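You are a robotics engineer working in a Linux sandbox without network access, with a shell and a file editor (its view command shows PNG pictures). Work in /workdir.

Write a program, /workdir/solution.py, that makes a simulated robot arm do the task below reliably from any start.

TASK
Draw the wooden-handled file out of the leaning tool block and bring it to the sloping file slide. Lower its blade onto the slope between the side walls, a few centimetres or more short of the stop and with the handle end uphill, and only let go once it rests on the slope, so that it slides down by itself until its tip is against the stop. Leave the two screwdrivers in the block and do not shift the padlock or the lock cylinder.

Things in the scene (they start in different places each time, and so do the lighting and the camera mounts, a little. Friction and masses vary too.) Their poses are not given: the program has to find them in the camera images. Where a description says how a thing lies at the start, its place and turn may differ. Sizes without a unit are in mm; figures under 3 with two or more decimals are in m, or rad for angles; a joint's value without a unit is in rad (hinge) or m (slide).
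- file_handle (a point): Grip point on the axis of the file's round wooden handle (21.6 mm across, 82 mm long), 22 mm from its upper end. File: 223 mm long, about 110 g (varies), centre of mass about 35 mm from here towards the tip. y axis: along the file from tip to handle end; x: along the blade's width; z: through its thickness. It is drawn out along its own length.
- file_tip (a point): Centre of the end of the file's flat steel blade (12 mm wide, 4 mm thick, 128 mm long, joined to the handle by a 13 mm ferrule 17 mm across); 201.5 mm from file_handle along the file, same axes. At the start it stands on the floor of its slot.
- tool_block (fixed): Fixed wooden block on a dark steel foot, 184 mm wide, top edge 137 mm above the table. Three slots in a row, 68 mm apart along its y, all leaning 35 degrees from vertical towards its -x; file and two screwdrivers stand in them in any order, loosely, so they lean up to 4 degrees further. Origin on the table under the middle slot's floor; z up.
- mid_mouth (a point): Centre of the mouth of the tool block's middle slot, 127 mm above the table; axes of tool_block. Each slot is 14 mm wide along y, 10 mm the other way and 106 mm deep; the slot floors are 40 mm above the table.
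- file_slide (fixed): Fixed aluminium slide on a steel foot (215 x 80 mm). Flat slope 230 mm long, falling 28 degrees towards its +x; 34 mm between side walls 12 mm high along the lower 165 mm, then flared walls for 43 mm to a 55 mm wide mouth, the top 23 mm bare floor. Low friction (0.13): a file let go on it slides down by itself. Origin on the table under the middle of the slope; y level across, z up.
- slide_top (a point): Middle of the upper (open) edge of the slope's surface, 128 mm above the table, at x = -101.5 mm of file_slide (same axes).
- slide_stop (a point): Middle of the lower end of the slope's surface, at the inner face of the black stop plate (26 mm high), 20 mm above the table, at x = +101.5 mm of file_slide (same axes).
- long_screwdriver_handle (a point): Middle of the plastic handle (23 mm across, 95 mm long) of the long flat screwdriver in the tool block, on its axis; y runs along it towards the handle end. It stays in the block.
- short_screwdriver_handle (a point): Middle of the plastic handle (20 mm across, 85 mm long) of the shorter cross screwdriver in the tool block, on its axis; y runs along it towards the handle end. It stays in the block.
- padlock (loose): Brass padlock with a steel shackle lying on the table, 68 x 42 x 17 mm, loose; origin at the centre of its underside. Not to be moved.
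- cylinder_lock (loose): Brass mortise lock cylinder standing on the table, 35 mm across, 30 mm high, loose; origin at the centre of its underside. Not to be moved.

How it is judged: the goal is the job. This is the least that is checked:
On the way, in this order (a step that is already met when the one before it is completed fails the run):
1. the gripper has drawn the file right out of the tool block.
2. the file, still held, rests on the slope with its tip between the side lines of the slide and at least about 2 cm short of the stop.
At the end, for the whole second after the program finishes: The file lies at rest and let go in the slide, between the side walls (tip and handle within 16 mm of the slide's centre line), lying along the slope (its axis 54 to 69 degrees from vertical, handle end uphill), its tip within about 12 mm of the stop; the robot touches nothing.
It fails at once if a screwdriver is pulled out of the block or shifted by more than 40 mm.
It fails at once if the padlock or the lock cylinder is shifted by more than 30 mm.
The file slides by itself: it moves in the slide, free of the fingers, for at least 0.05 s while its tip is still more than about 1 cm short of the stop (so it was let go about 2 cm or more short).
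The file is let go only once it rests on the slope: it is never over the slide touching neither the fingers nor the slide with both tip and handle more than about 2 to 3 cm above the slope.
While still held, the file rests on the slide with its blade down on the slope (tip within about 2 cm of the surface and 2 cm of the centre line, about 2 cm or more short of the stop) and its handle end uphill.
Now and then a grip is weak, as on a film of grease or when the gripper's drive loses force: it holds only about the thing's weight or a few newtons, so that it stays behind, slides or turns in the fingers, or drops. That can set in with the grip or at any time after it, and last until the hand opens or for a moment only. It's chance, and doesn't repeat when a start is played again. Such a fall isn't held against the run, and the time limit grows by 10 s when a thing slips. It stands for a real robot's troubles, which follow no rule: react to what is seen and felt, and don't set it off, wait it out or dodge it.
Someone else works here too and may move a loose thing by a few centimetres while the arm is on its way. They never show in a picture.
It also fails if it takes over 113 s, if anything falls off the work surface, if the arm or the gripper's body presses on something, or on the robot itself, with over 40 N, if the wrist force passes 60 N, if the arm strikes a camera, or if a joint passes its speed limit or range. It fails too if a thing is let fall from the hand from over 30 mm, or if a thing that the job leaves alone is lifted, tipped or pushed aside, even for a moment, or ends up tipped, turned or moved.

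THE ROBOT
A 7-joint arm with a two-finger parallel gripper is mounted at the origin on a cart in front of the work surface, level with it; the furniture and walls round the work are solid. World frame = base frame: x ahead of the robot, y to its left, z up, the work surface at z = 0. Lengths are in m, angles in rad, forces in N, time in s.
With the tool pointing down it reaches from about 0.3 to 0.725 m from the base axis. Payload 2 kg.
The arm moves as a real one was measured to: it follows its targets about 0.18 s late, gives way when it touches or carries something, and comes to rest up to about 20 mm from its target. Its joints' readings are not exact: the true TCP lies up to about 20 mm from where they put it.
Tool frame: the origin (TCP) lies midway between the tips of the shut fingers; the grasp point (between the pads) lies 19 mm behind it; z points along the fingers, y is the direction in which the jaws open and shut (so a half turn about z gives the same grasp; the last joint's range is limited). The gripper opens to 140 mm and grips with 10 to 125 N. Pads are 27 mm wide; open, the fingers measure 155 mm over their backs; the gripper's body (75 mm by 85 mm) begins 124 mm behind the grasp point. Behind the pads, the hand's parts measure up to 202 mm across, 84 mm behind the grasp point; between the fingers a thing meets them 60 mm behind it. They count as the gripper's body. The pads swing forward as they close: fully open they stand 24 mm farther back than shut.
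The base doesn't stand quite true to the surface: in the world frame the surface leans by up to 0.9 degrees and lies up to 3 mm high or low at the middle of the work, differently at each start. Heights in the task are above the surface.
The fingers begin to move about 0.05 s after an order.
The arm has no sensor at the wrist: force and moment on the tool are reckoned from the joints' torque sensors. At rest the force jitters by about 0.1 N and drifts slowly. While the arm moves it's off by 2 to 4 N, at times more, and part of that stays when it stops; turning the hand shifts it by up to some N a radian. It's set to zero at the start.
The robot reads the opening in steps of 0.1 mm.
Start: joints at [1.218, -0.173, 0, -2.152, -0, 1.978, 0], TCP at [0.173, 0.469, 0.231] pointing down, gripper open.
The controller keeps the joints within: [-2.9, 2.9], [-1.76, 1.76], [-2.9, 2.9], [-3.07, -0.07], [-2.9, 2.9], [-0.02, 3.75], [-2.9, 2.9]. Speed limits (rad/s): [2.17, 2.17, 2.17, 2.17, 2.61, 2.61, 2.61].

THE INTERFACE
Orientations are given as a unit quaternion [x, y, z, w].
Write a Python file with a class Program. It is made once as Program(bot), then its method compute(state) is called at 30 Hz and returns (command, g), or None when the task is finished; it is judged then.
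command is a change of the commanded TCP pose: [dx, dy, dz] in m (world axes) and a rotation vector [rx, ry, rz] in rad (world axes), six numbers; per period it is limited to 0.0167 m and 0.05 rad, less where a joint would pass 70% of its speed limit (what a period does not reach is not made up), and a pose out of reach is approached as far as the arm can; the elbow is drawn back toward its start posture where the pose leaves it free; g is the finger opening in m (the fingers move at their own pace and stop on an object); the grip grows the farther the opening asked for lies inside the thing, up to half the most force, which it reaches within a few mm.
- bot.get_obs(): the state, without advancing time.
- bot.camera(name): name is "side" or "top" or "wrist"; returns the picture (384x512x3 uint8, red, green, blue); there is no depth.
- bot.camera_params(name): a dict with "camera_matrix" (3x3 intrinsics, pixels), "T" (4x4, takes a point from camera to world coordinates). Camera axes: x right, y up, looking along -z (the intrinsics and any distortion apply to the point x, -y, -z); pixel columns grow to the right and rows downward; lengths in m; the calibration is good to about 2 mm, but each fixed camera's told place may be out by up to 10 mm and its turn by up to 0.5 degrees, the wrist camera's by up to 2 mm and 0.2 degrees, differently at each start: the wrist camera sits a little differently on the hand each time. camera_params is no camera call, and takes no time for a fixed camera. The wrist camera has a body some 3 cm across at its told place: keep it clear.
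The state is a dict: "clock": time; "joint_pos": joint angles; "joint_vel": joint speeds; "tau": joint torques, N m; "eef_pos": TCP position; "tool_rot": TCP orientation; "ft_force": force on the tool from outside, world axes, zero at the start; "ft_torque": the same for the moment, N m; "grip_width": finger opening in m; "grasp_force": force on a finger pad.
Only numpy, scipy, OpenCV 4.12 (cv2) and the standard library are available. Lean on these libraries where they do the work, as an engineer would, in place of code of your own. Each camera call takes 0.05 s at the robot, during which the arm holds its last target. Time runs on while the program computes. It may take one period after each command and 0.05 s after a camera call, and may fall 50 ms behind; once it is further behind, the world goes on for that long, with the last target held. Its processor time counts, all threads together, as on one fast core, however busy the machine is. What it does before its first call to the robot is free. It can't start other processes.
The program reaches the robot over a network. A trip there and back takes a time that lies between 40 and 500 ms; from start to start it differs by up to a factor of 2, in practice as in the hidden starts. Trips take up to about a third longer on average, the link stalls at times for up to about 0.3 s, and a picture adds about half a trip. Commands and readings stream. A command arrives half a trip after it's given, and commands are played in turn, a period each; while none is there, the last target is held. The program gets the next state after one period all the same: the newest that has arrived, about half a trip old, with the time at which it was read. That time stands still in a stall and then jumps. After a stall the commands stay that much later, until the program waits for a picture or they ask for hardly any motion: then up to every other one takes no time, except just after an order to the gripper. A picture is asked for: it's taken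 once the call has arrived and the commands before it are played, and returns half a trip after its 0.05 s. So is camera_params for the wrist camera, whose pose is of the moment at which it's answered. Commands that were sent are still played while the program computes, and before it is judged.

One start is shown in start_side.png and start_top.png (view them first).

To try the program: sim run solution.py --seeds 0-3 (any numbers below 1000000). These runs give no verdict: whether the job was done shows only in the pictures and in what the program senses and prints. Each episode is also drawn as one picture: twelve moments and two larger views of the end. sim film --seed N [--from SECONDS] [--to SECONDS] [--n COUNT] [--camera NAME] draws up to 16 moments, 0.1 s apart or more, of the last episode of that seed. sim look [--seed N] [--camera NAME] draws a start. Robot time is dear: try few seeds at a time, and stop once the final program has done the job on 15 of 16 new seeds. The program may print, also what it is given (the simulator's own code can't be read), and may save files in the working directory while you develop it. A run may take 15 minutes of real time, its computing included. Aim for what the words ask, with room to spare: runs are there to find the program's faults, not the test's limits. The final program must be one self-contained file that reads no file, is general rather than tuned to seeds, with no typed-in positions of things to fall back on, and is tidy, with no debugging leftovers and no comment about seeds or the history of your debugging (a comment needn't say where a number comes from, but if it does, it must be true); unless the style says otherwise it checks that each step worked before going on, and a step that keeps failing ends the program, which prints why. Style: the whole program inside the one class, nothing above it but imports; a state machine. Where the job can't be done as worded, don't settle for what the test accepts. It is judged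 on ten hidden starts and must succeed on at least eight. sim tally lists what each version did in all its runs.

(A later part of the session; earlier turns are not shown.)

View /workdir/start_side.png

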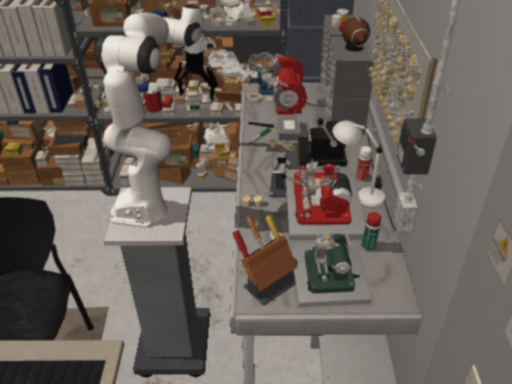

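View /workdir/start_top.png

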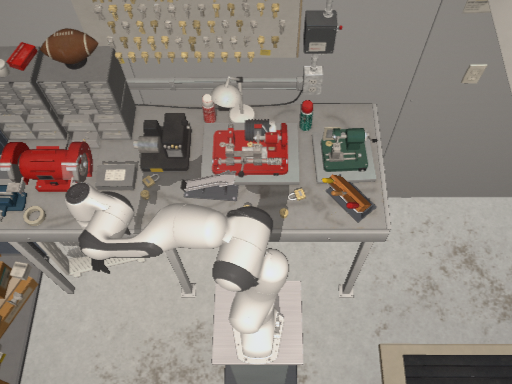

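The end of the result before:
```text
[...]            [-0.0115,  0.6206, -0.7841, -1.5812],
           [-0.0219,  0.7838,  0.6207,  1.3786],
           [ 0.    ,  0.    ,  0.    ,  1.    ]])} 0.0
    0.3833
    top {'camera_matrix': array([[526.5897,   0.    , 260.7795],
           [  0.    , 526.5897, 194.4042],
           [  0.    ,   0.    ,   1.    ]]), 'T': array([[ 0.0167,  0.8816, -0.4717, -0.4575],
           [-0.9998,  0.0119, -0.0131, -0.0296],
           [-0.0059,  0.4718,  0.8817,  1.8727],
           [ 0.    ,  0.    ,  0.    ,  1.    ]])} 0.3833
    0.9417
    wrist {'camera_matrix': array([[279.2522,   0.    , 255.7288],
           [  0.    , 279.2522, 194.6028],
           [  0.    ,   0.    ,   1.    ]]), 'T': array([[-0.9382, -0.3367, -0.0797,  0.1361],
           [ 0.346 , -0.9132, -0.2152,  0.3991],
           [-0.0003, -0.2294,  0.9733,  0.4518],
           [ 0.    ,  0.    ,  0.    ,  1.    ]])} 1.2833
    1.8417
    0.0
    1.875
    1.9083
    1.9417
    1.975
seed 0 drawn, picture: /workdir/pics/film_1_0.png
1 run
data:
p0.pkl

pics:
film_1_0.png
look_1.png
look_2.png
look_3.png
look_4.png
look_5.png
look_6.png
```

```bash
cd /workdir; cat > dev/u.py <<'E'
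import numpy as np, cv2, pickle
from scipy.spatial.transform import Rotation as R
np.set_printoptions(precision=4,suppress=True,linewidth=160)
def ray(p,uv):
    K,T=p['camera_matrix'],p['T']
    d=np.linalg.solve(K,[uv[0],uv[1],1.])*[1,-1,-1]
    return T[:3,3],T[:3,:3]@d
def bp(p,uv,z):
    o,d=ray(p,uv); return o+d*(z-o[2])/d[2]
def proj(p,X):
    K,T=p['camera_matrix'],p['T']
    c=(np.atleast_2d(X)-T[:3,3])@T[:3,:3]*[1,-1,-1]
    u=c@K.T; return u[:,:2]/u[:,2:]
E
python3 -c "
from dev.u import *
d=pickle.load(open('data/p0.pkl','rb'))
im,p=d['top']
f=lambda u,v:(130+(u+.5)/3.5-.5,110+(v+.5)/3.5-.5)
for n,u,v,z in [('file',692,268,.215),('red',755,303,.22),('yel',808,345,.2),('stop',185,262,.03),('top',358,275,.128),('redm',300,245,.03),('redm',565,250,.03),('green',690,240,.03),('tabedge',800,440,0),('pad',570,345,0.01)]:
    print(n,bp(p,f(u,v),z))
st=d['st'];Rt=R.from_quat(st['tool_rot']).as_matrix();T=d['wrist'][1]['T']
print(Rt.T@(T[:3,3]-st['eef_pos']),Rt.T@T[:3,:3])
cv2.imwrite('m.png',cv2.resize(d['side'][0][100:320,200:420,::-1],None,fx=5,fy=5,interpolation=cv2.INTER_CUBIC))
"
```

View /workdir/m.png

```text
file [ 0.466 -0.244  0.215]
red [ 0.4235 -0.3054  0.22  ]
yel [ 0.3866 -0.3596  0.2   ]
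stop [0.5692 0.3126 0.03  ]
top [0.501  0.1058 0.128 ]
redm [0.5934 0.1819 0.03  ]
redm [ 0.5908 -0.1231  0.03  ]
green [ 0.606  -0.2672  0.03  ]
tabedge [ 0.3699 -0.3817  0.    ]
pad [ 0.4788 -0.1285  0.01  ]
[-0.0792 -0.0102 -0.2225] [[ 0.0005 -0.9724 -0.2335]
 [-1.     -0.0004 -0.0004]
 [ 0.0003  0.2335 -0.9724]]
```

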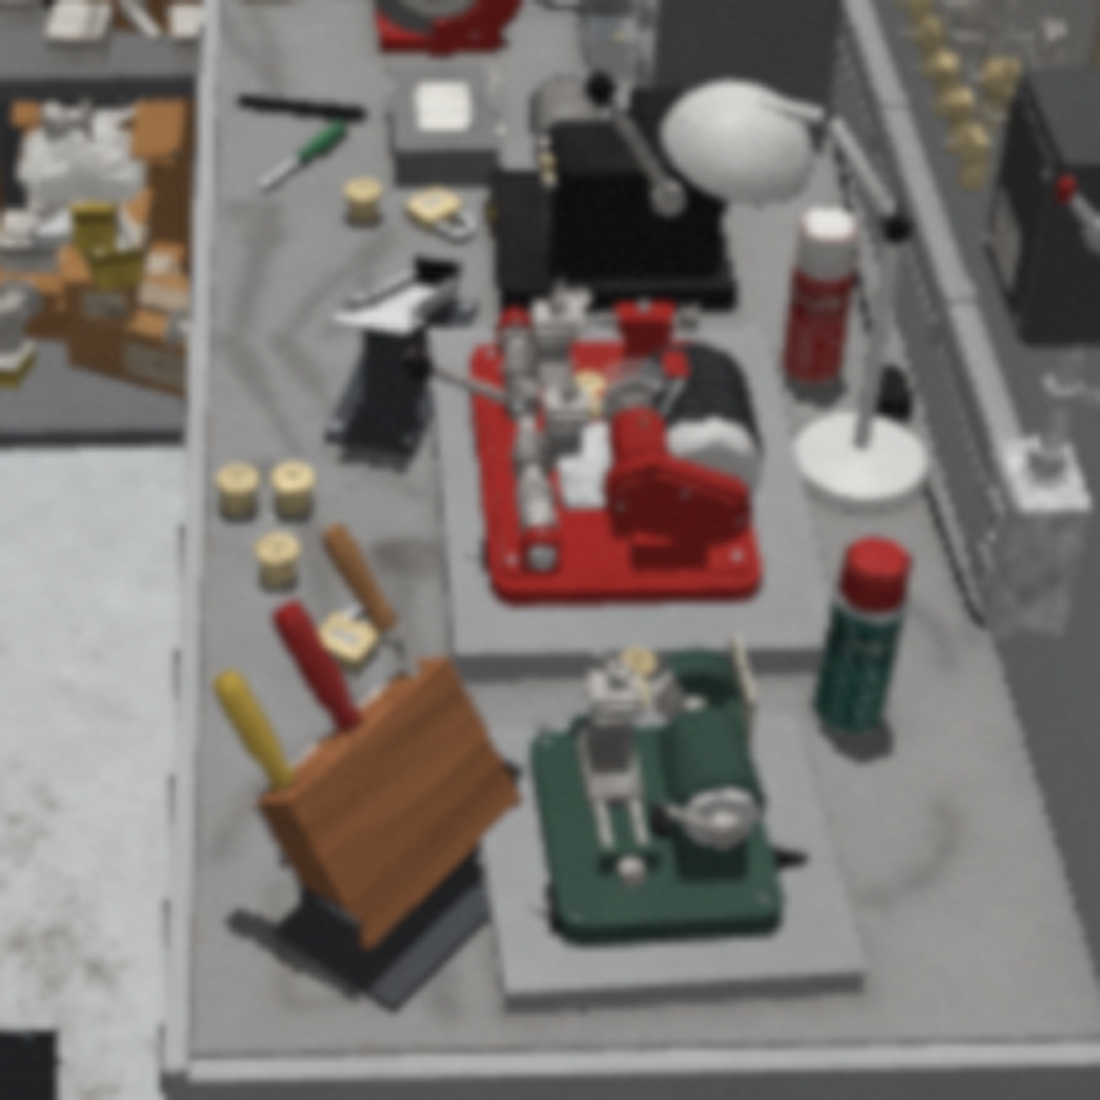

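```bash
cd /workdir; python3 -c "
from dev.u import *
d=pickle.load(open('data/p0.pkl','rb'))
f=lambda u,v:(130+(u+.5)/3.5-.5,110+(v+.5)/3.5-.5)
g=lambda u,v:(200+(u+.5)/5-.5,100+(v+.5)/5-.5)
def tri(a,b):
    A=np.zeros((3,3));B=np.zeros(3)
    for o,dd in (ray(d['top'][1],f(*a)),ray(d['side'][1],g(*b))):
        dd=dd/np.linalg.norm(dd);M=np.eye(3)-np.outer(dd,dd);A+=M;B+=M@o
    return np.linalg.solve(A,B)
for n,a,b in [('file',(688,268),(335,535)),('red',(748,305),(290,612)),('yel',(805,346),(228,683)),('knob',(402,243),(418,362)),('stop',(181,258),(437,265)),('top',(357,275),(380,328)),('lamp',(350,-45),(738,140))]: print(n,tri(a,b))
"
cat > dev/p1.py <<'E'
import numpy as np, cv2, pickle
from scipy.spatial.transform import Rotation as R
def tool(yaw,pitch=0):
    return R.from_euler('ZYX',[yaw,-pitch,180],degrees=True)
class Program:
    def __init__(s,bot):
        s.bot=bot; s.gen=None; s.log=[]; s.pics=[]; s.g=0.14
    def compute(s,st):
        s.st=st
        if s.gen is None:
            s.p=st['eef_pos'].copy(); s.R=R.from_quat(st['tool_rot']); s.gen=s.main()
        try: c=next(s.gen)
        except StopIteration:
            pickle.dump((s.log,s.pics),open('/workdir/data/p1.pkl','wb')); return None
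        s.log.append((st,s.p.copy(),s.R.as_quat(),s.g))
        return c,s.g
    def move(s,p,Rg,v=0.25,w=0.8):
        p=np.array(p,float);dp=p-s.p;dr=(Rg*s.R.inv()).as_rotvec()
        n=int(30*max(1.5*np.linalg.norm(dp)/v,1.5*np.linalg.norm(dr)/w,0.4))
        u=np.linspace(0,1,n+1);u=np.diff(3*u*u-2*u**3)
        for k in u:
            s.p=s.p+k*dp;s.R=R.from_rotvec(k*dr)*s.R
            yield np.r_[k*dp,k*dr]
    def wait(s,t):
        for _ in range(int(t*30)): yield np.zeros(6)
    def snap(s,cams=('wrist',),t=0.8):
        yield from s.wait(t)
        for c in cams:
            im=s.bot.camera(c); o=s.bot.get_obs(); p=s.bot.camera_params(c)
            s.pics.append((c,im,p,o))
        print(round(o['clock'],2),'err',np.round(1e3*(o['eef_pos']-s.p),1),np.round((R.from_quat(o['tool_rot'])*s.R.inv()).as_rotvec(degrees=True),2),np.round(o['joint_pos'],2),np.round(o['ft_force'],1))
    def main(s):
        yield from s.move([0.3,0.42,0.33],tool(50))
        yield from s.move([0.52,0.2,0.28],tool(0))
        yield from s.snap()
        yield from s.move([0.53,0.25,0.26],tool(72))
        yield from s.snap()
        s.g=0.0216
        yield from s.move([0.51,0.15,0.26],tool(72,-10))
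        yield from s.snap()
        yield from s.move([0.49,0.08,0.22],tool(72,21))
        yield from s.snap(('wrist','side','top'))
        s.g=0.045
        yield from s.move([0.48,-0.1,0.33],tool(0))
        yield from s.move([0.50,-0.35,0.28],tool(-35))
        yield from s.snap()
        yield from s.move([0.54,-0.27,0.27],tool(-35))
        yield from s.snap()
        yield from s.move([0.46,-0.24,0.27],tool(-35))
        yield from s.snap(('wrist','side','top'))
E
sim run dev/p1.py --seeds 0
python3 -c "
from dev.u import *
log,pics=pickle.load(open('data/p1.pkl','rb'))
ims=[p[1][...,::-1] for p in pics]+[np.zeros((384,512,3),np.uint8)]
cv2.imwrite('m.png',np.vstack([np.hstack(ims[i:i+3]) for i in (0,3,6,9)]))
for c,im,p,st in pics:
  if c=='wrist':
    Rt=R.from_quat(st['tool_rot']).as_matrix();T=p['T'];print(Rt.T@(T[:3,3]-st['eef_pos']),R.from_matrix(Rt.T@T[:3,:3]).as_rotvec())
"
```

View /workdir/m.png

```text
file [ 0.4582 -0.2399  0.2227]
red [ 0.4258 -0.3006  0.208 ]
yel [ 0.385  -0.3571  0.1987]
knob [0.5279 0.0572 0.1433]
stop [0.5551 0.311  0.0571]
top [0.496  0.1063 0.1377]
lamp [0.777  0.1134 0.31  ]
seed 0: ran (27.41 s)
  peaks (forces smoothed over 0.04 s; joint_speed as a share of its limit): {'wrist_N': 2.17, 'joint_speed': 0.37}
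  printed:
    4.08 err [-5.9 -6.5 -2.7] [-0.91  0.25  1.16] [ 0.59 -0.03 -0.21 -1.87 -0.02  1.83  0.36] [ 1.2 -2.4 -0.7]
    8.14 err [-8.1 -5.8 -2.7] [-0.87  0.57 -0.8 ] [ 0.5   0.06 -0.06 -1.8  -0.01  1.85 -0.8 ] [-0.2  0.9 -1.2]
    10.47 err [ 8.9  8.5 -5.1] [ 1.08 -0.25 -0.96] [ 0.43  0.05 -0.07 -1.82 -0.12  1.77 -0.84] [-0.9 -1.  -0.7]
    14.66 err [-2.1 -1.9 -2.8] [-0.28  1.78 -0.28] [ 0.24 -0.27 -0.27 -2.34  0.32  2.13 -1.44] [-0.4  0.8  1. ]
    20.04 err [-5.4  0.  -3.9] [-0.25  0.34  1.1 ] [-0.47  0.14 -0.15 -1.66  0.02  1.8  -0.03] [ 2.2 -3.2 -0.6]
    22.27 err [-0.6  2.6  0.2] [0.76 0.52 0.73] [-0.42  0.14 -0.05 -1.67  0.02  1.8   0.13] [ 2.7 -2.8 -1.9]
    25.94 err [ 0.3  3.3 -0.2] [1.12 0.53 0.07] [-0.43 -0.12 -0.05 -1.99  0.01  1.85  0.13] [ 2.6 -5.4 -2. ]
seed 0 drawn, picture: /workdir/pics/film_2_0.png
1 run
[-0.0792 -0.0102 -0.2225] [ 2.0968 -2.0957 -0.2478]
[-0.0792 -0.0102 -0.2225] [ 2.0968 -2.0957 -0.2478]
[-0.0791 -0.0102 -0.2225] [ 2.0966 -2.0959 -0.2477]
[-0.0792 -0.0102 -0.2225] [ 2.0968 -2.0957 -0.2477]
[-0.0792 -0.0102 -0.2225] [ 2.0968 -2.0958 -0.248 ]
[-0.0792 -0.0102 -0.2225] [ 2.0968 -2.0957 -0.2478]
[-0.0792 -0.0102 -0.2225] [ 2.0968 -2.0957 -0.2478]
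```

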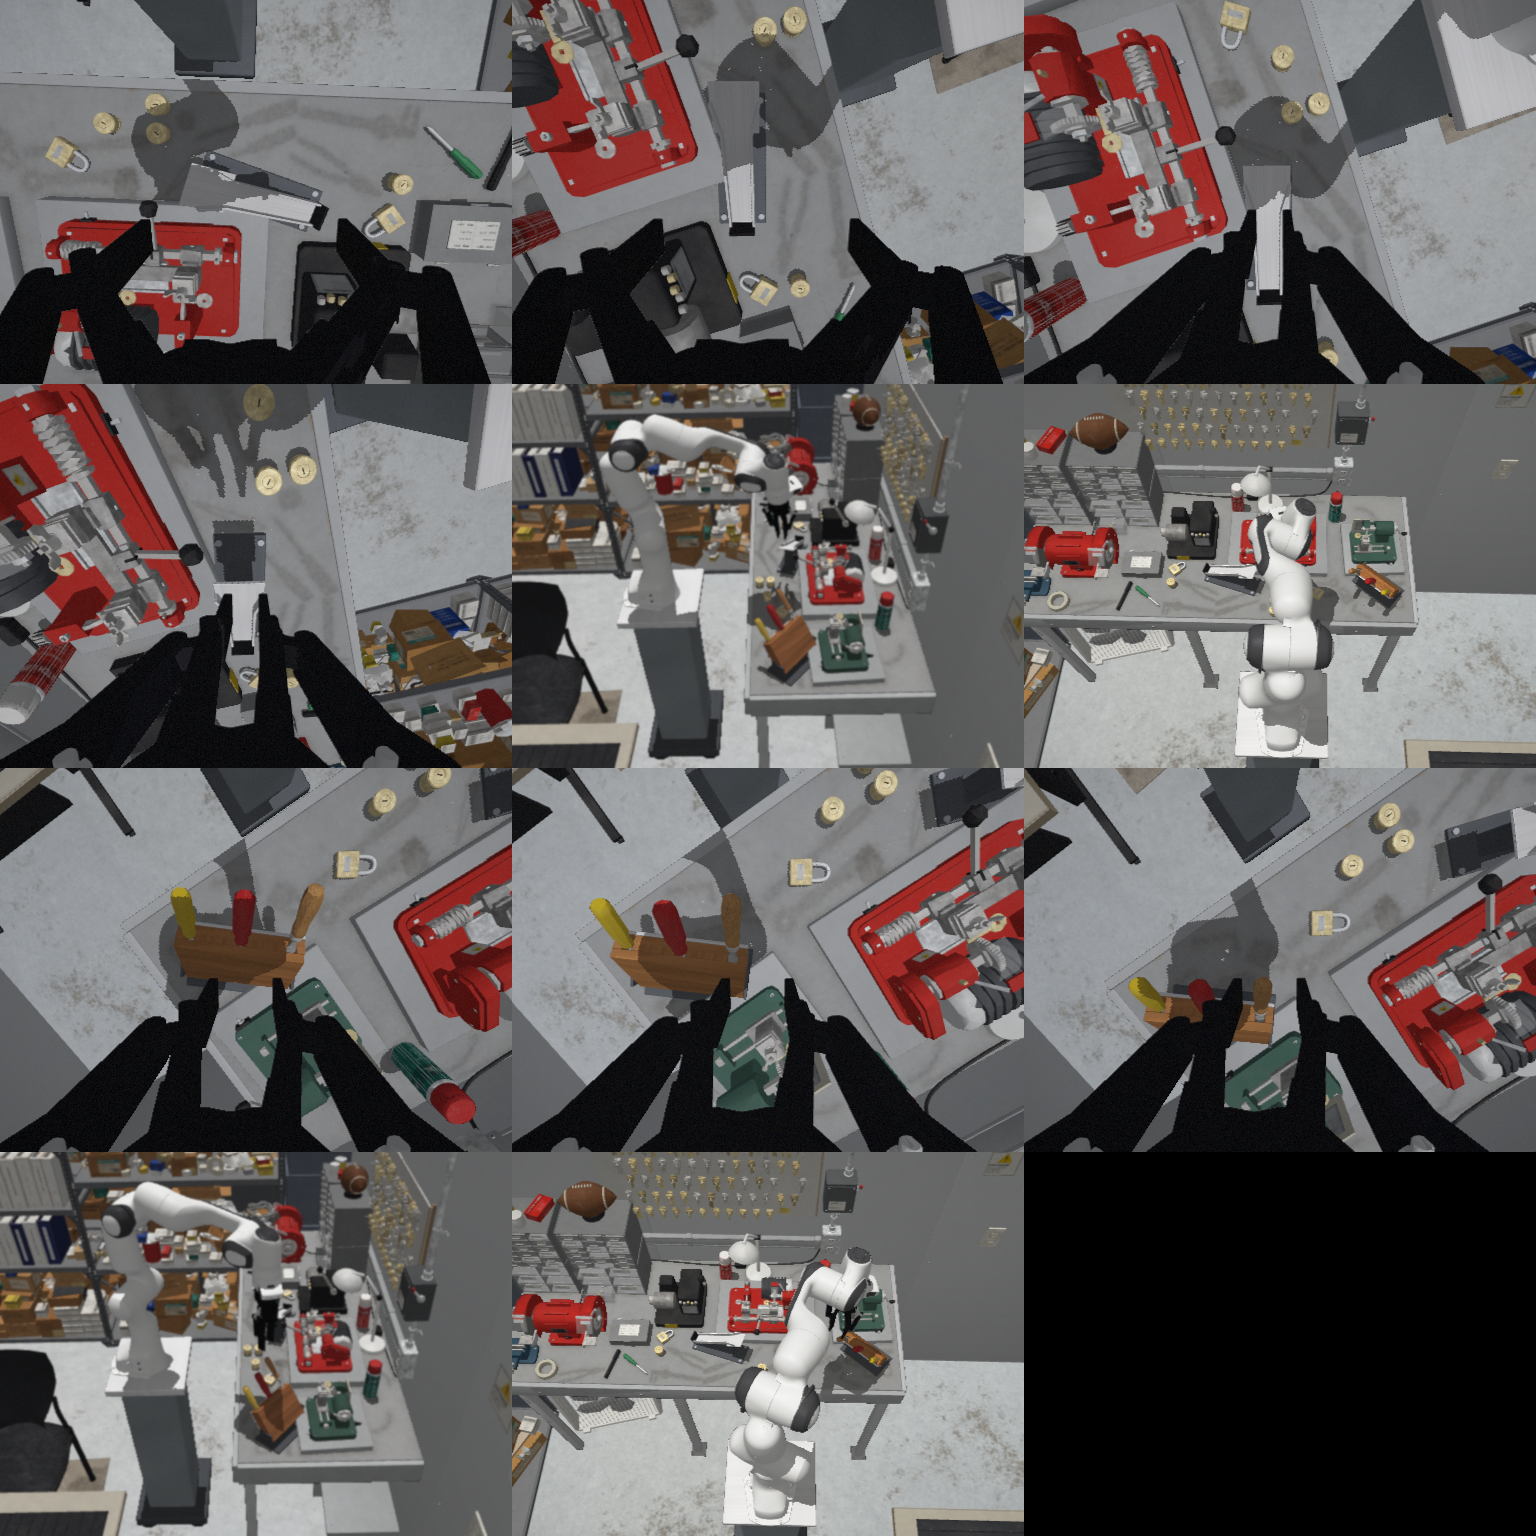

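```bash
cd /workdir; python3 -c "
from dev.u import *
log,pics=pickle.load(open('data/p1.pkl','rb'))
def cr(i,x,y,w=180,h=180,f=5): return cv2.resize(pics[i][1][y:y+h,x:x+w,::-1],None,fx=f,fy=f,interpolation=cv2.INTER_CUBIC)
cv2.imwrite('m.png',np.vstack([np.hstack([cr(0,160,90),cr(1,140,65)]),np.hstack([cr(6,160,90),cr(7,70,90)])]))
for st,p,q,g in log[::5]:
  print(round(st['clock'],2),np.round(p,3),np.round(1e3*(st['eef_pos']-p),1),np.round((R.from_quat(st['tool_rot'])*R.from_quat(q).inv()).as_rotvec(degrees=True),1),np.round(st['ft_force'],1),np.round(st['ft_torque'],2),st['grip_width'])
"
```

View /workdir/m.png

```text
0.0 [0.173 0.469 0.229] [-0.4  0.2 -0.3] [-0.   0.   0.1] [0. 0. 0.] [-0. -0. -0.] 0.139932
0.0 [0.186 0.464 0.24 ] [-13.2   5.1 -10.5] [-0.   0.   2.1] [0. 0. 0.] [-0. -0. -0.] 0.139932
0.17 [0.211 0.454 0.26 ] [-38.8  14.9 -30.8] [-0.1  0.   6. ] [ 0.  -0.1  0. ] [-0.01  0.    0.  ] 0.139932
0.33 [0.243 0.442 0.285] [-70.   26.9 -55.5] [-0.1  0.1 10.9] [-0.1 -0.1 -0. ] [-0.03  0.02  0.01] 0.139932
0.49 [0.273 0.431 0.308] [-95.9  37.7 -78.4] [-0.1  0.1 15.1] [-2.2  0.1 -2. ] [-0.04  0.27  0.05] 0.139932
0.67 [0.294 0.422 0.325] [-95.3  41.6 -83.8] [ 0.4  0.1 15.5] [-1.5  0.5 -1.6] [0.   0.18 0.03] 0.139932
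0.83 [0.3  0.42 0.33] [-70.4  33.  -65.1] [ 0.7  0.2 12.1] [-0.8  1.3  0.9] [ 0.23  0.18 -0.02] 0.139932
1.0 [0.307 0.413 0.328] [-46.3  26.8 -37.1] [1.  0.2 9. ] [ 0.9  0.9 -1.4] [ 0.05 -0.16 -0.05] 0.139932
1.17 [0.322 0.398 0.325] [-37.1  30.1 -10.5] [ 1.4 -0.   8.6] [ 0.6 -0.2 -0. ] [-0.11 -0.07 -0.01] 0.139932
1.33 [0.344 0.376 0.32 ] [-46.3  45.8   7.1] [ 1.7 -0.2 11.4] [ 0.3 -0.6  1.3] [-0.15  0.    0.01] 0.139932
1.5 [0.37  0.35  0.314] [-68.2  69.9  13.1] [ 1.6 -0.3 16.1] [-0.1  1.4 -0.4] [ 0.11  0.01 -0.03] 0.139932
1.67 [0.398 0.322 0.308] [-85.4  90.   17.1] [ 1.2 -0.4 20. ] [ 0.2  2.9 -2. ] [ 0.31 -0.07 -0.09] 0.139932
1.83 [0.428 0.292 0.301] [-93.1 100.9  21.5] [ 0.9 -0.3 22.4] [ 0.7  0.8 -0.5] [ 0.02 -0.11 -0.05] 0.139932
2.0 [0.456 0.264 0.295] [-96.  101.9  23.2] [ 0.6  0.1 23.3] [ 0.6  1.3 -2.3] [ 0.06 -0.13 -0.05] 0.139932
2.17 [0.481 0.239 0.289] [-95.9  95.3  23.3] [ 0.3  0.6 22.7] [ 1.3  0.7 -1.6] [ 0.   -0.26 -0.08] 0.139932
2.33 [0.501 0.219 0.284] [-88.9  84.7  22.2] [ 0.3  0.8 20.8] [ 1.5 -0.8 -1.7] [-0.29 -0.26 -0.06] 0.139932
2.5 [0.515 0.205 0.281] [-75.   68.5  17.6] [ 0.3  0.7 17.3] [ 2.3 -1.7 -2.6] [-0.44 -0.38 -0.08] 0.139932
2.67 [0.52 0.2  0.28] [-55.7  44.9   9.4] [ 0.2  0.6 12.5] [ 1.9 -1.1 -1.4] [-0.24 -0.28 -0.08] 0.139932
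2.83 [0.52 0.2  0.28] [-34.9  20.5   2.8] [-0.1  0.5  7.5] [ 2.  -2.5 -0.7] [-0.45 -0.28 -0.08] 0.139932
3.0 [0.52 0.2  0.28] [-18.5   2.9  -0.8] [-0.5  0.4  3.8] [ 2.9 -1.8 -1.5] [-0.32 -0.42 -0.12] 0.139932
3.17 [0.52 0.2  0.28] [-8.9 -6.7 -3. ] [-0.8  0.4  1.8] [ 3.8 -3.3 -2.1] [-0.61 -0.57 -0.18] 0.139932
3.33 [0.52 0.2  0.28] [-6.  -8.1 -3.5] [-0.9  0.4  1.3] [ 2.6 -2.9 -0.6] [-0.48 -0.36 -0.12] 0.139932
3.5 [0.52 0.2  0.28] [-6.1 -6.5 -3. ] [-0.9  0.3  1.2] [ 1.4 -2.4 -0.2] [-0.41 -0.17 -0.08] 0.139932
4.6 [0.52  0.201 0.28 ] [-6.1 -7.5 -2.2] [-0.9  0.2 -0.3] [ 1.3 -2.4 -0.8] [-0.43 -0.15 -0.07] 0.139932
4.77 [0.521 0.203 0.279] [-6.6 -9.8 -1.3] [-0.9  0.2 -3.6] [ 1.2 -2.4 -0.9] [-0.43 -0.14 -0.07] 0.139932
4.92 [0.521 0.207 0.277] [ -7.2 -13.1   0. ] [-0.9  0.2 -8.4] [ 1.3 -2.4 -0.9] [-0.41 -0.15 -0.08] 0.139932
5.1 [0.522 0.211 0.276] [ -8.4 -16.3   1.7] [ -1.    0.1 -14.3] [ 1.2 -2.9 -0.7] [-0.49 -0.13 -0.07] 0.139932
5.27 [0.523 0.216 0.274] [-10.2 -18.6   3.2] [ -1.    0.1 -19.5] [ 1.4 -3.7  0.1] [-0.6  -0.16 -0.09] 0.139932
5.43 [0.524 0.221 0.272] [-11.2 -21.1   4.2] [ -1.1   0.  -23. ] [ 1.9 -3.9 -0.6] [-0.67 -0.27 -0.1 ] 0.139932
5.59 [0.525 0.226 0.27 ] [-11.5 -23.1   4.8] [ -1.1   0.  -25.6] [ 1.1 -2.8 -0.8] [-0.5  -0.14 -0.05] 0.139932
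5.77 [0.526 0.231 0.267] [-11.6 -23.8   4.9] [ -1.    0.  -26.4] [ 1.5 -1.7 -0.5] [-0.29 -0.2  -0.06] 0.139932
5.93 [0.527 0.236 0.265] [-11.7 -23.7   4.8] [ -1.    0.1 -26.5] [ 2.1 -2.2 -1.2] [-0.45 -0.31 -0.06] 0.139932
6.1 [0.528 0.241 0.264] [-11.7 -22.9   4.5] [ -1.    0.1 -25.5] [ 1.1  0.7 -2.3] [-0.   -0.19 -0.06] 0.139932
6.27 [0.529 0.245 0.262] [-11.5 -21.5   3.9] [ -0.9   0.2 -23.5] [ 1.1 -1.1 -2.1] [-0.27 -0.22 -0.03] 0.139932
6.43 [0.53  0.248 0.261] [-11.2 -19.3   2.9] [ -0.9   0.2 -20.3] [ 0.7 -0.5 -0.2] [-0.11 -0.13 -0.01] 0.139932
6.59 [0.53 0.25 0.26] [-10.7 -16.6   1.7] [ -0.9   0.3 -16.4] [-0.3  0.1 -0.2] [-0.01  0.03  0.01] 0.139932
6.77 [0.53 0.25 0.26] [ -9.9 -12.8   0.1] [ -0.9   0.4 -10.8] [-1.3  0.5 -1.5] [0.03 0.14 0.02] 0.139932
6.93 [0.53 0.25 0.26] [-9.3 -9.5 -1.4] [-0.9  0.5 -6. ] [-1.2  1.3 -0.3] [ 0.19  0.17 -0.01] 0.139932
7.1 [0.53 0.25 0.26] [-8.7 -7.2 -2.3] [-0.9  0.5 -2.7] [-2.2  0.9 -0.7] [0.1  0.32 0.03] 0.139932
7.27 [0.53 0.25 0.26] [-8.4 -6.1 -2.8] [-0.9  0.6 -1.2] [-1.   1.5 -0.9] [ 0.21  0.09 -0.03] 0.139932
7.43 [0.53 0.25 0.26] [-8.2 -5.9 -2.8] [-0.9  0.6 -0.9] [-0.8  0.3 -1.2] [0.   0.07 0.  ] 0.139932
8.51 [0.529 0.247 0.26 ] [-7.4 -2.4 -2.7] [-0.5  0.5 -0.8] [-0.2  0.8 -1.2] [ 0.09 -0.05 -0.02] 0.139932
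8.67 [0.523 0.216 0.26 ] [-1.4 27.8 -2.7] [ 2.3 -0.5 -0.8] [-0.3  0.7 -1.1] [ 0.08 -0.04 -0.03] 0.139932
8.84 [0.515 0.176 0.26 ] [ 6.7 68.3 -2.7] [ 6.2 -1.8 -0.8] [-0.2  0.8 -1.1] [ 0.08 -0.04 -0.03] 0.139932
9.01 [0.51  0.151 0.26 ] [12.  92.7 -2.6] [ 8.5 -2.6 -0.8] [-1.   0.9 -1.3] [0.08 0.08 0.  ] 0.105156
9.18 [0.51 0.15 0.26] [15.  82.5 -3. ] [ 7.8 -2.6 -0.8] [-0.5  2.7  0.2] [ 0.46  0.03 -0.07] 0.06348
9.34 [0.51 0.15 0.26] [13.8 48.6 -5.2] [ 4.5 -1.5 -0.8] [ 1.2  1.5 -1.2] [ 0.36 -0.3  -0.09] 0.022907999999999998
9.45 [0.51 0.15 0.26] [12.4 26.6 -5.6] [ 2.5 -0.8 -0.9] [-1.6  0.  -1.5] [ 0.2   0.11 -0.01] 0.021665999999999998
9.68 [0.51 0.15 0.26] [ 9.9  8.5 -5.1] [ 1.1 -0.3 -1.1] [-1.5 -1.2 -0.9] [0.06 0.09 0.05] 0.021665999999999998
9.84 [0.51 0.15 0.26] [ 9.3  8.  -4.9] [ 1.1 -0.3 -1. ] [-1.  -1.1 -0.9] [0.08 0.01 0.05] 0.021665999999999998
10.96 [0.509 0.145 0.257] [10.4 13.7 -2.1] [-1.1  0.5 -0.9] [-1.1 -1.1 -0.6] [0.08 0.04 0.06] 0.021665999999999998
11.13 [0.505 0.132 0.25 ] [14.1 26.7  5.3] [-6.5  2.3 -0.9] [-1.1 -1.1 -0.7] [0.07 0.04 0.06] 0.021665999999999998
11.3 [0.5   0.115 0.24 ] [18.8 43.5 14.9] [-13.6   4.7  -0.9] [-1.1 -0.8 -0.6] [0.11 0.04 0.06] 0.021665999999999998
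11.45 [0.495 0.098 0.23 ] [21.6 56.4 23.9] [-20.7   7.2  -0.8] [-0.7  0.7 -1.3] [ 0.3  -0.05  0.  ] 0.021665999999999998
11.63 [0.491 0.085 0.223] [24.7 58.9 26.3] [-22.9   8.3  -0.4] [-1.5  2.5  0.2] [ 0.46  0.17 -0.04] 0.021665999999999998
11.8 [0.49 0.08 0.22] [25.7 44.6 21.3] [-18.7   7.3  -0.2] [ 1.2  2.2 -0.8] [ 0.2  -0.25 -0.11] 0.021665999999999998
11.96 [0.49 0.08 0.22] [19.8 21.5 12.9] [-11.7   5.4  -0.2] [ 0.9  0.8 -0.8] [-0.25 -0.11 -0.09] 0.021665999999999998
12.12 [0.49 0.08 0.22] [9.9 2.3 3.9] [-5.3  3.5 -0.3] [-0.2 -0.4  0.3] [-0.57  0.16 -0.03] 0.021665999999999998
12.3 [0.49 0.08 0.22] [ 0.9 -7.4 -2.9] [-1.3  2.3 -0.3] [-2.5  0.4  0. ] [-0.57  0.54  0.11] 0.021665999999999998
12.47 [0.49 0.08 0.22] [-2.6 -6.  -4.2] [-0.5  2.  -0.3] [-1.6  1.   0.9] [-0.55  0.44  0.09] 0.021665999999999998
12.62 [0.49 0.08 0.22] [-2.5 -2.8 -3.7] [-0.3  1.9 -0.2] [-0.7  1.1  0.7] [-0.56  0.3   0.04] 0.021665999999999998
14.82 [0.49  0.077 0.222] [-1.9  1.5 -5. ] [-0.   1.4  1.1] [-0.3  0.8  1. ] [-0.59  0.27  0.  ] 0.021665999999999998
14.98 [0.489 0.069 0.227] [-1.5  9.1 -9.6] [0.6 0.7 4.1] [-0.3  0.8  1. ] [-0.6   0.26  0.01] 0.021665999999999998
15.16 [0.489 0.058 0.234] [ -0.8  20.2 -16.4] [ 1.5 -0.4  8.4] [-0.4  0.7  0.9] [-0.61  0.28  0.03] 0.043193999999999996
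15.33 [0.488 0.044 0.242] [  0.3  32.4 -24.8] [ 2.5 -1.9 13.8] [-0.4  1.   1. ] [-0.57  0.29  0.02] 0.044988
15.49 [0.487 0.028 0.252] [  2.2  43.8 -33.1] [ 3.7 -3.4 18.5] [-1.9  0.4  0.5] [-0.67  0.52  0.17] 0.044988
15.67 [0.486 0.01  0.263] [  5.   54.1 -38.5] [ 4.8 -4.8 21.5] [ 1.3  1.1 -1.2] [-0.69  0.03 -0.12] 0.044988
15.83 [ 0.485 -0.008  0.274] [  7.4  60.2 -43. ] [ 5.1 -6.  23.7] [-1.9  0.4 -0. ] [-0.65  0.59  0.18] 0.044988
16.0 [ 0.484 -0.027  0.285] [  7.9  63.8 -45.7] [ 5.2 -6.8 24.9] [-0.3  1.4  0.2] [-0.39  0.38  0.03] 0.044988
16.17 [ 0.483 -0.044  0.296] [  7.3  64.9 -45.5] [ 5.3 -7.1 25.3] [ 0.7  0.7 -0.9] [-0.51  0.2  -0.06] 0.044988
16.33 [ 0.482 -0.061  0.306] [  6.8  63.5 -43.8] [ 5.2 -7.  24.8] [-1.2  0.4  1.3] [-0.31  0.52  0.1 ] 0.044988
16.5 [ 0.481 -0.075  0.315] [  5.6  59.8 -40.6] [ 5.  -6.8 23.3] [ 2.8  0.6 -1.2] [-0.39 -0.12 -0.2 ] 0.044988
16.66 [ 0.481 -0.087  0.322] [  3.2  54.8 -35.5] [ 4.6 -6.5 21.3] [ 0.7  0.1 -1. ] [-0.38  0.19 -0.04] 0.044988
16.83 [ 0.48  -0.095  0.327] [  1.7  47.9 -29.1] [ 4.  -6.1 18.5] [ 2.2 -0.6 -0.6] [-0.41 -0.08 -0.15] 0.044988
16.99 [ 0.48 -0.1   0.33] [  0.5  38.9 -24.2] [ 3.3 -5.1 14.8] [ 2.8 -2.5 -0.7] [-0.66 -0.2  -0.2 ] 0.044988
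17.17 [ 0.48  -0.103  0.329] [ -0.1  28.1 -15.8] [ 2.4 -3.7  9.9] [ 1.6 -1.6 -1. ] [-0.48 -0.04 -0.12] 0.044988
17.32 [ 0.482 -0.12   0.326] [-1.1 34.6 -6.5] [ 1.6 -2.7  8.2] [ 2.1 -2.9 -1.3] [-0.66 -0.15 -0.15] 0.044988
17.5 [ 0.484 -0.149  0.32 ] [-2.6 55.4  3.5] [ 1.  -1.9  9.3] [ 1.4 -5.4 -2.2] [-1.11 -0.03 -0.15] 0.044988
17.67 [ 0.487 -0.185  0.313] [-4.3 88.3 12.3] [ 0.8 -1.6 13.1] [ 0.2 -3.9 -3.4] [-0.93  0.17 -0.06] 0.044988
17.82 [ 0.49  -0.225  0.305] [ -7.3 122.1  19.5] [ 0.6 -1.5 17.5] [ 0.6 -0.3 -1. ] [-0.21  0.07 -0.03] 0.044988
18.0 [ 0.493 -0.265  0.297] [-12.2 142.5  24.1] [ 0.5 -1.1 20.2] [ 2.5 -0.9  0.8] [-0.24 -0.31 -0.14] 0.044988
18.17 [ 0.496 -0.301  0.29 ] [-17.4 147.8  25.8] [ 0.7 -0.6 20.9] [ 2.9 -1.9 -2. ] [-0.52 -0.34 -0.18] 0.044988
18.32 [ 0.498 -0.33   0.284] [-20.2 140.2  24.7] [ 0.9 -0.3 19.9] [ 2.4 -5.1 -0.6] [-0.96 -0.27 -0.22] 0.044988
18.5 [ 0.5   -0.347  0.281] [-19.6 113.9  19.4] [ 0.7 -0.1 16.4] [ 1.8 -3.3  0.4] [-0.57 -0.21 -0.16] 0.044988
18.67 [ 0.5  -0.35  0.28] [-18.2  76.5  11.7] [ 0.3  0.2 11.5] [ 1.3 -3.  -2.1] [-0.6  -0.07 -0.13] 0.044988
18.83 [ 0.5  -0.35  0.28] [-16.7  41.4   4.4] [-0.1  0.6  6.8] [ 1.9 -4.1 -1. ] [-0.74 -0.21 -0.2 ] 0.044988
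19.0 [ 0.5  -0.35  0.28] [-13.6  15.9  -1.3] [-0.2  0.7  3.4] [ 1.8 -5.9 -1.2] [-0.99 -0.17 -0.23] 0.044988
19.17 [ 0.5  -0.35  0.28] [-10.3   1.9  -4.9] [-0.3  0.7  1.6] [ 2.2 -3.8 -1. ] [-0.64 -0.23 -0.18] 0.044988
19.33 [ 0.5  -0.35  0.28] [-8.  -1.3 -5.2] [-0.4  0.7  1.2] [ 1.1 -3.7 -1.6] [-0.66 -0.05 -0.15] 0.044988
20.45 [ 0.504 -0.343  0.279] [-9.  -7.3 -2.9] [-0.2  0.3  1.1] [ 2.3 -3.4 -0.7] [-0.6  -0.25 -0.2 ] 0.044988
20.62 [ 0.52  -0.31   0.275] [-25.3 -39.9   1.2] [-0.2  0.3  1.1] [ 2.3 -3.4 -0.8] [-0.6  -0.26 -0.2 ] 0.044988
20.78 [ 0.536 -0.277  0.271] [-41.6 -72.5   5.2] [-0.2  0.3  1.1] [ 2.3 -3.4 -0.8] [-0.59 -0.26 -0.2 ] 0.044988
20.94 [ 0.54 -0.27  0.27] [-43.8 -77.8   6.1] [-0.2  0.3  1. ] [ 1.1 -4.8 -1.7] [-0.81 -0.06 -0.19] 0.044988
21.12 [ 0.54 -0.27  0.27] [-30.1 -57.1   5.6] [0.  0.2 0.8] [ 0.5 -6.7 -0.3] [-1.11  0.03 -0.23] 0.044988
21.28 [ 0.54 -0.27  0.27] [-10.  -20.    3.2] [0.5 0.3 0.9] [ 2.  -2.2 -0.8] [-0.47 -0.19 -0.16] 0.044988
21.45 [ 0.54 -0.27  0.27] [0.8 4.7 0.6] [0.7 0.5 1.1] [ 2.6 -1.4 -1.8] [-0.4  -0.24 -0.17] 0.044988
21.62 [ 0.54 -0.27  0.27] [0.7 5.2 0.2] [0.8 0.5 1. ] [ 2.2 -3.7 -2.2] [-0.74 -0.21 -0.21] 0.044988
22.68 [ 0.532 -0.267  0.27 ] [ 7.7 -0.5  0.2] [0.8 0.5 0.7] [ 2.8 -2.7 -1.9] [-0.56 -0.32 -0.2 ] 0.044988
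22.86 [ 0.496 -0.254  0.27 ] [ 43.4 -13.9   0.2] [0.8 0.5 0.7] [ 2.8 -2.6 -1.9] [-0.54 -0.32 -0.19] 0.044988
23.02 [ 0.464 -0.241  0.27 ] [ 75.5 -25.9   0.2] [0.8 0.5 0.7] [ 2.8 -2.7 -1.8] [-0.56 -0.32 -0.2 ] 0.044988
23.18 [ 0.46 -0.24  0.27] [ 78.4 -27.2  -0.9] [0.8 0.6 0.7] [ 2.7 -2.6 -2.2] [-0.57 -0.28 -0.16] 0.044988
23.36 [ 0.46 -0.24  0.27] [ 62.6 -22.   -5.1] [1.1 1.  0.5] [ 3.4 -5.  -1.9] [-0.92 -0.39 -0.23] 0.044988
23.52 [ 0.46 -0.24  0.27] [ 32.2 -11.4  -3.2] [1.3 1.3 0.2] [ 2.2 -5.3 -0.6] [-0.97 -0.31 -0.27] 0.044988
23.69 [ 0.46 -0.24  0.27] [ 7.6 -0.8  3. ] [1.2 0.8 0. ] [-0.7 -6.1  1.2] [-1.05  0.1  -0.23] 0.044988
23.85 [ 0.46 -0.24  0.27] [1.2 2.7 3.8] [1.1 0.5 0.1] [ 1.9 -5.4 -1.3] [-1.02 -0.21 -0.29] 0.044988
```

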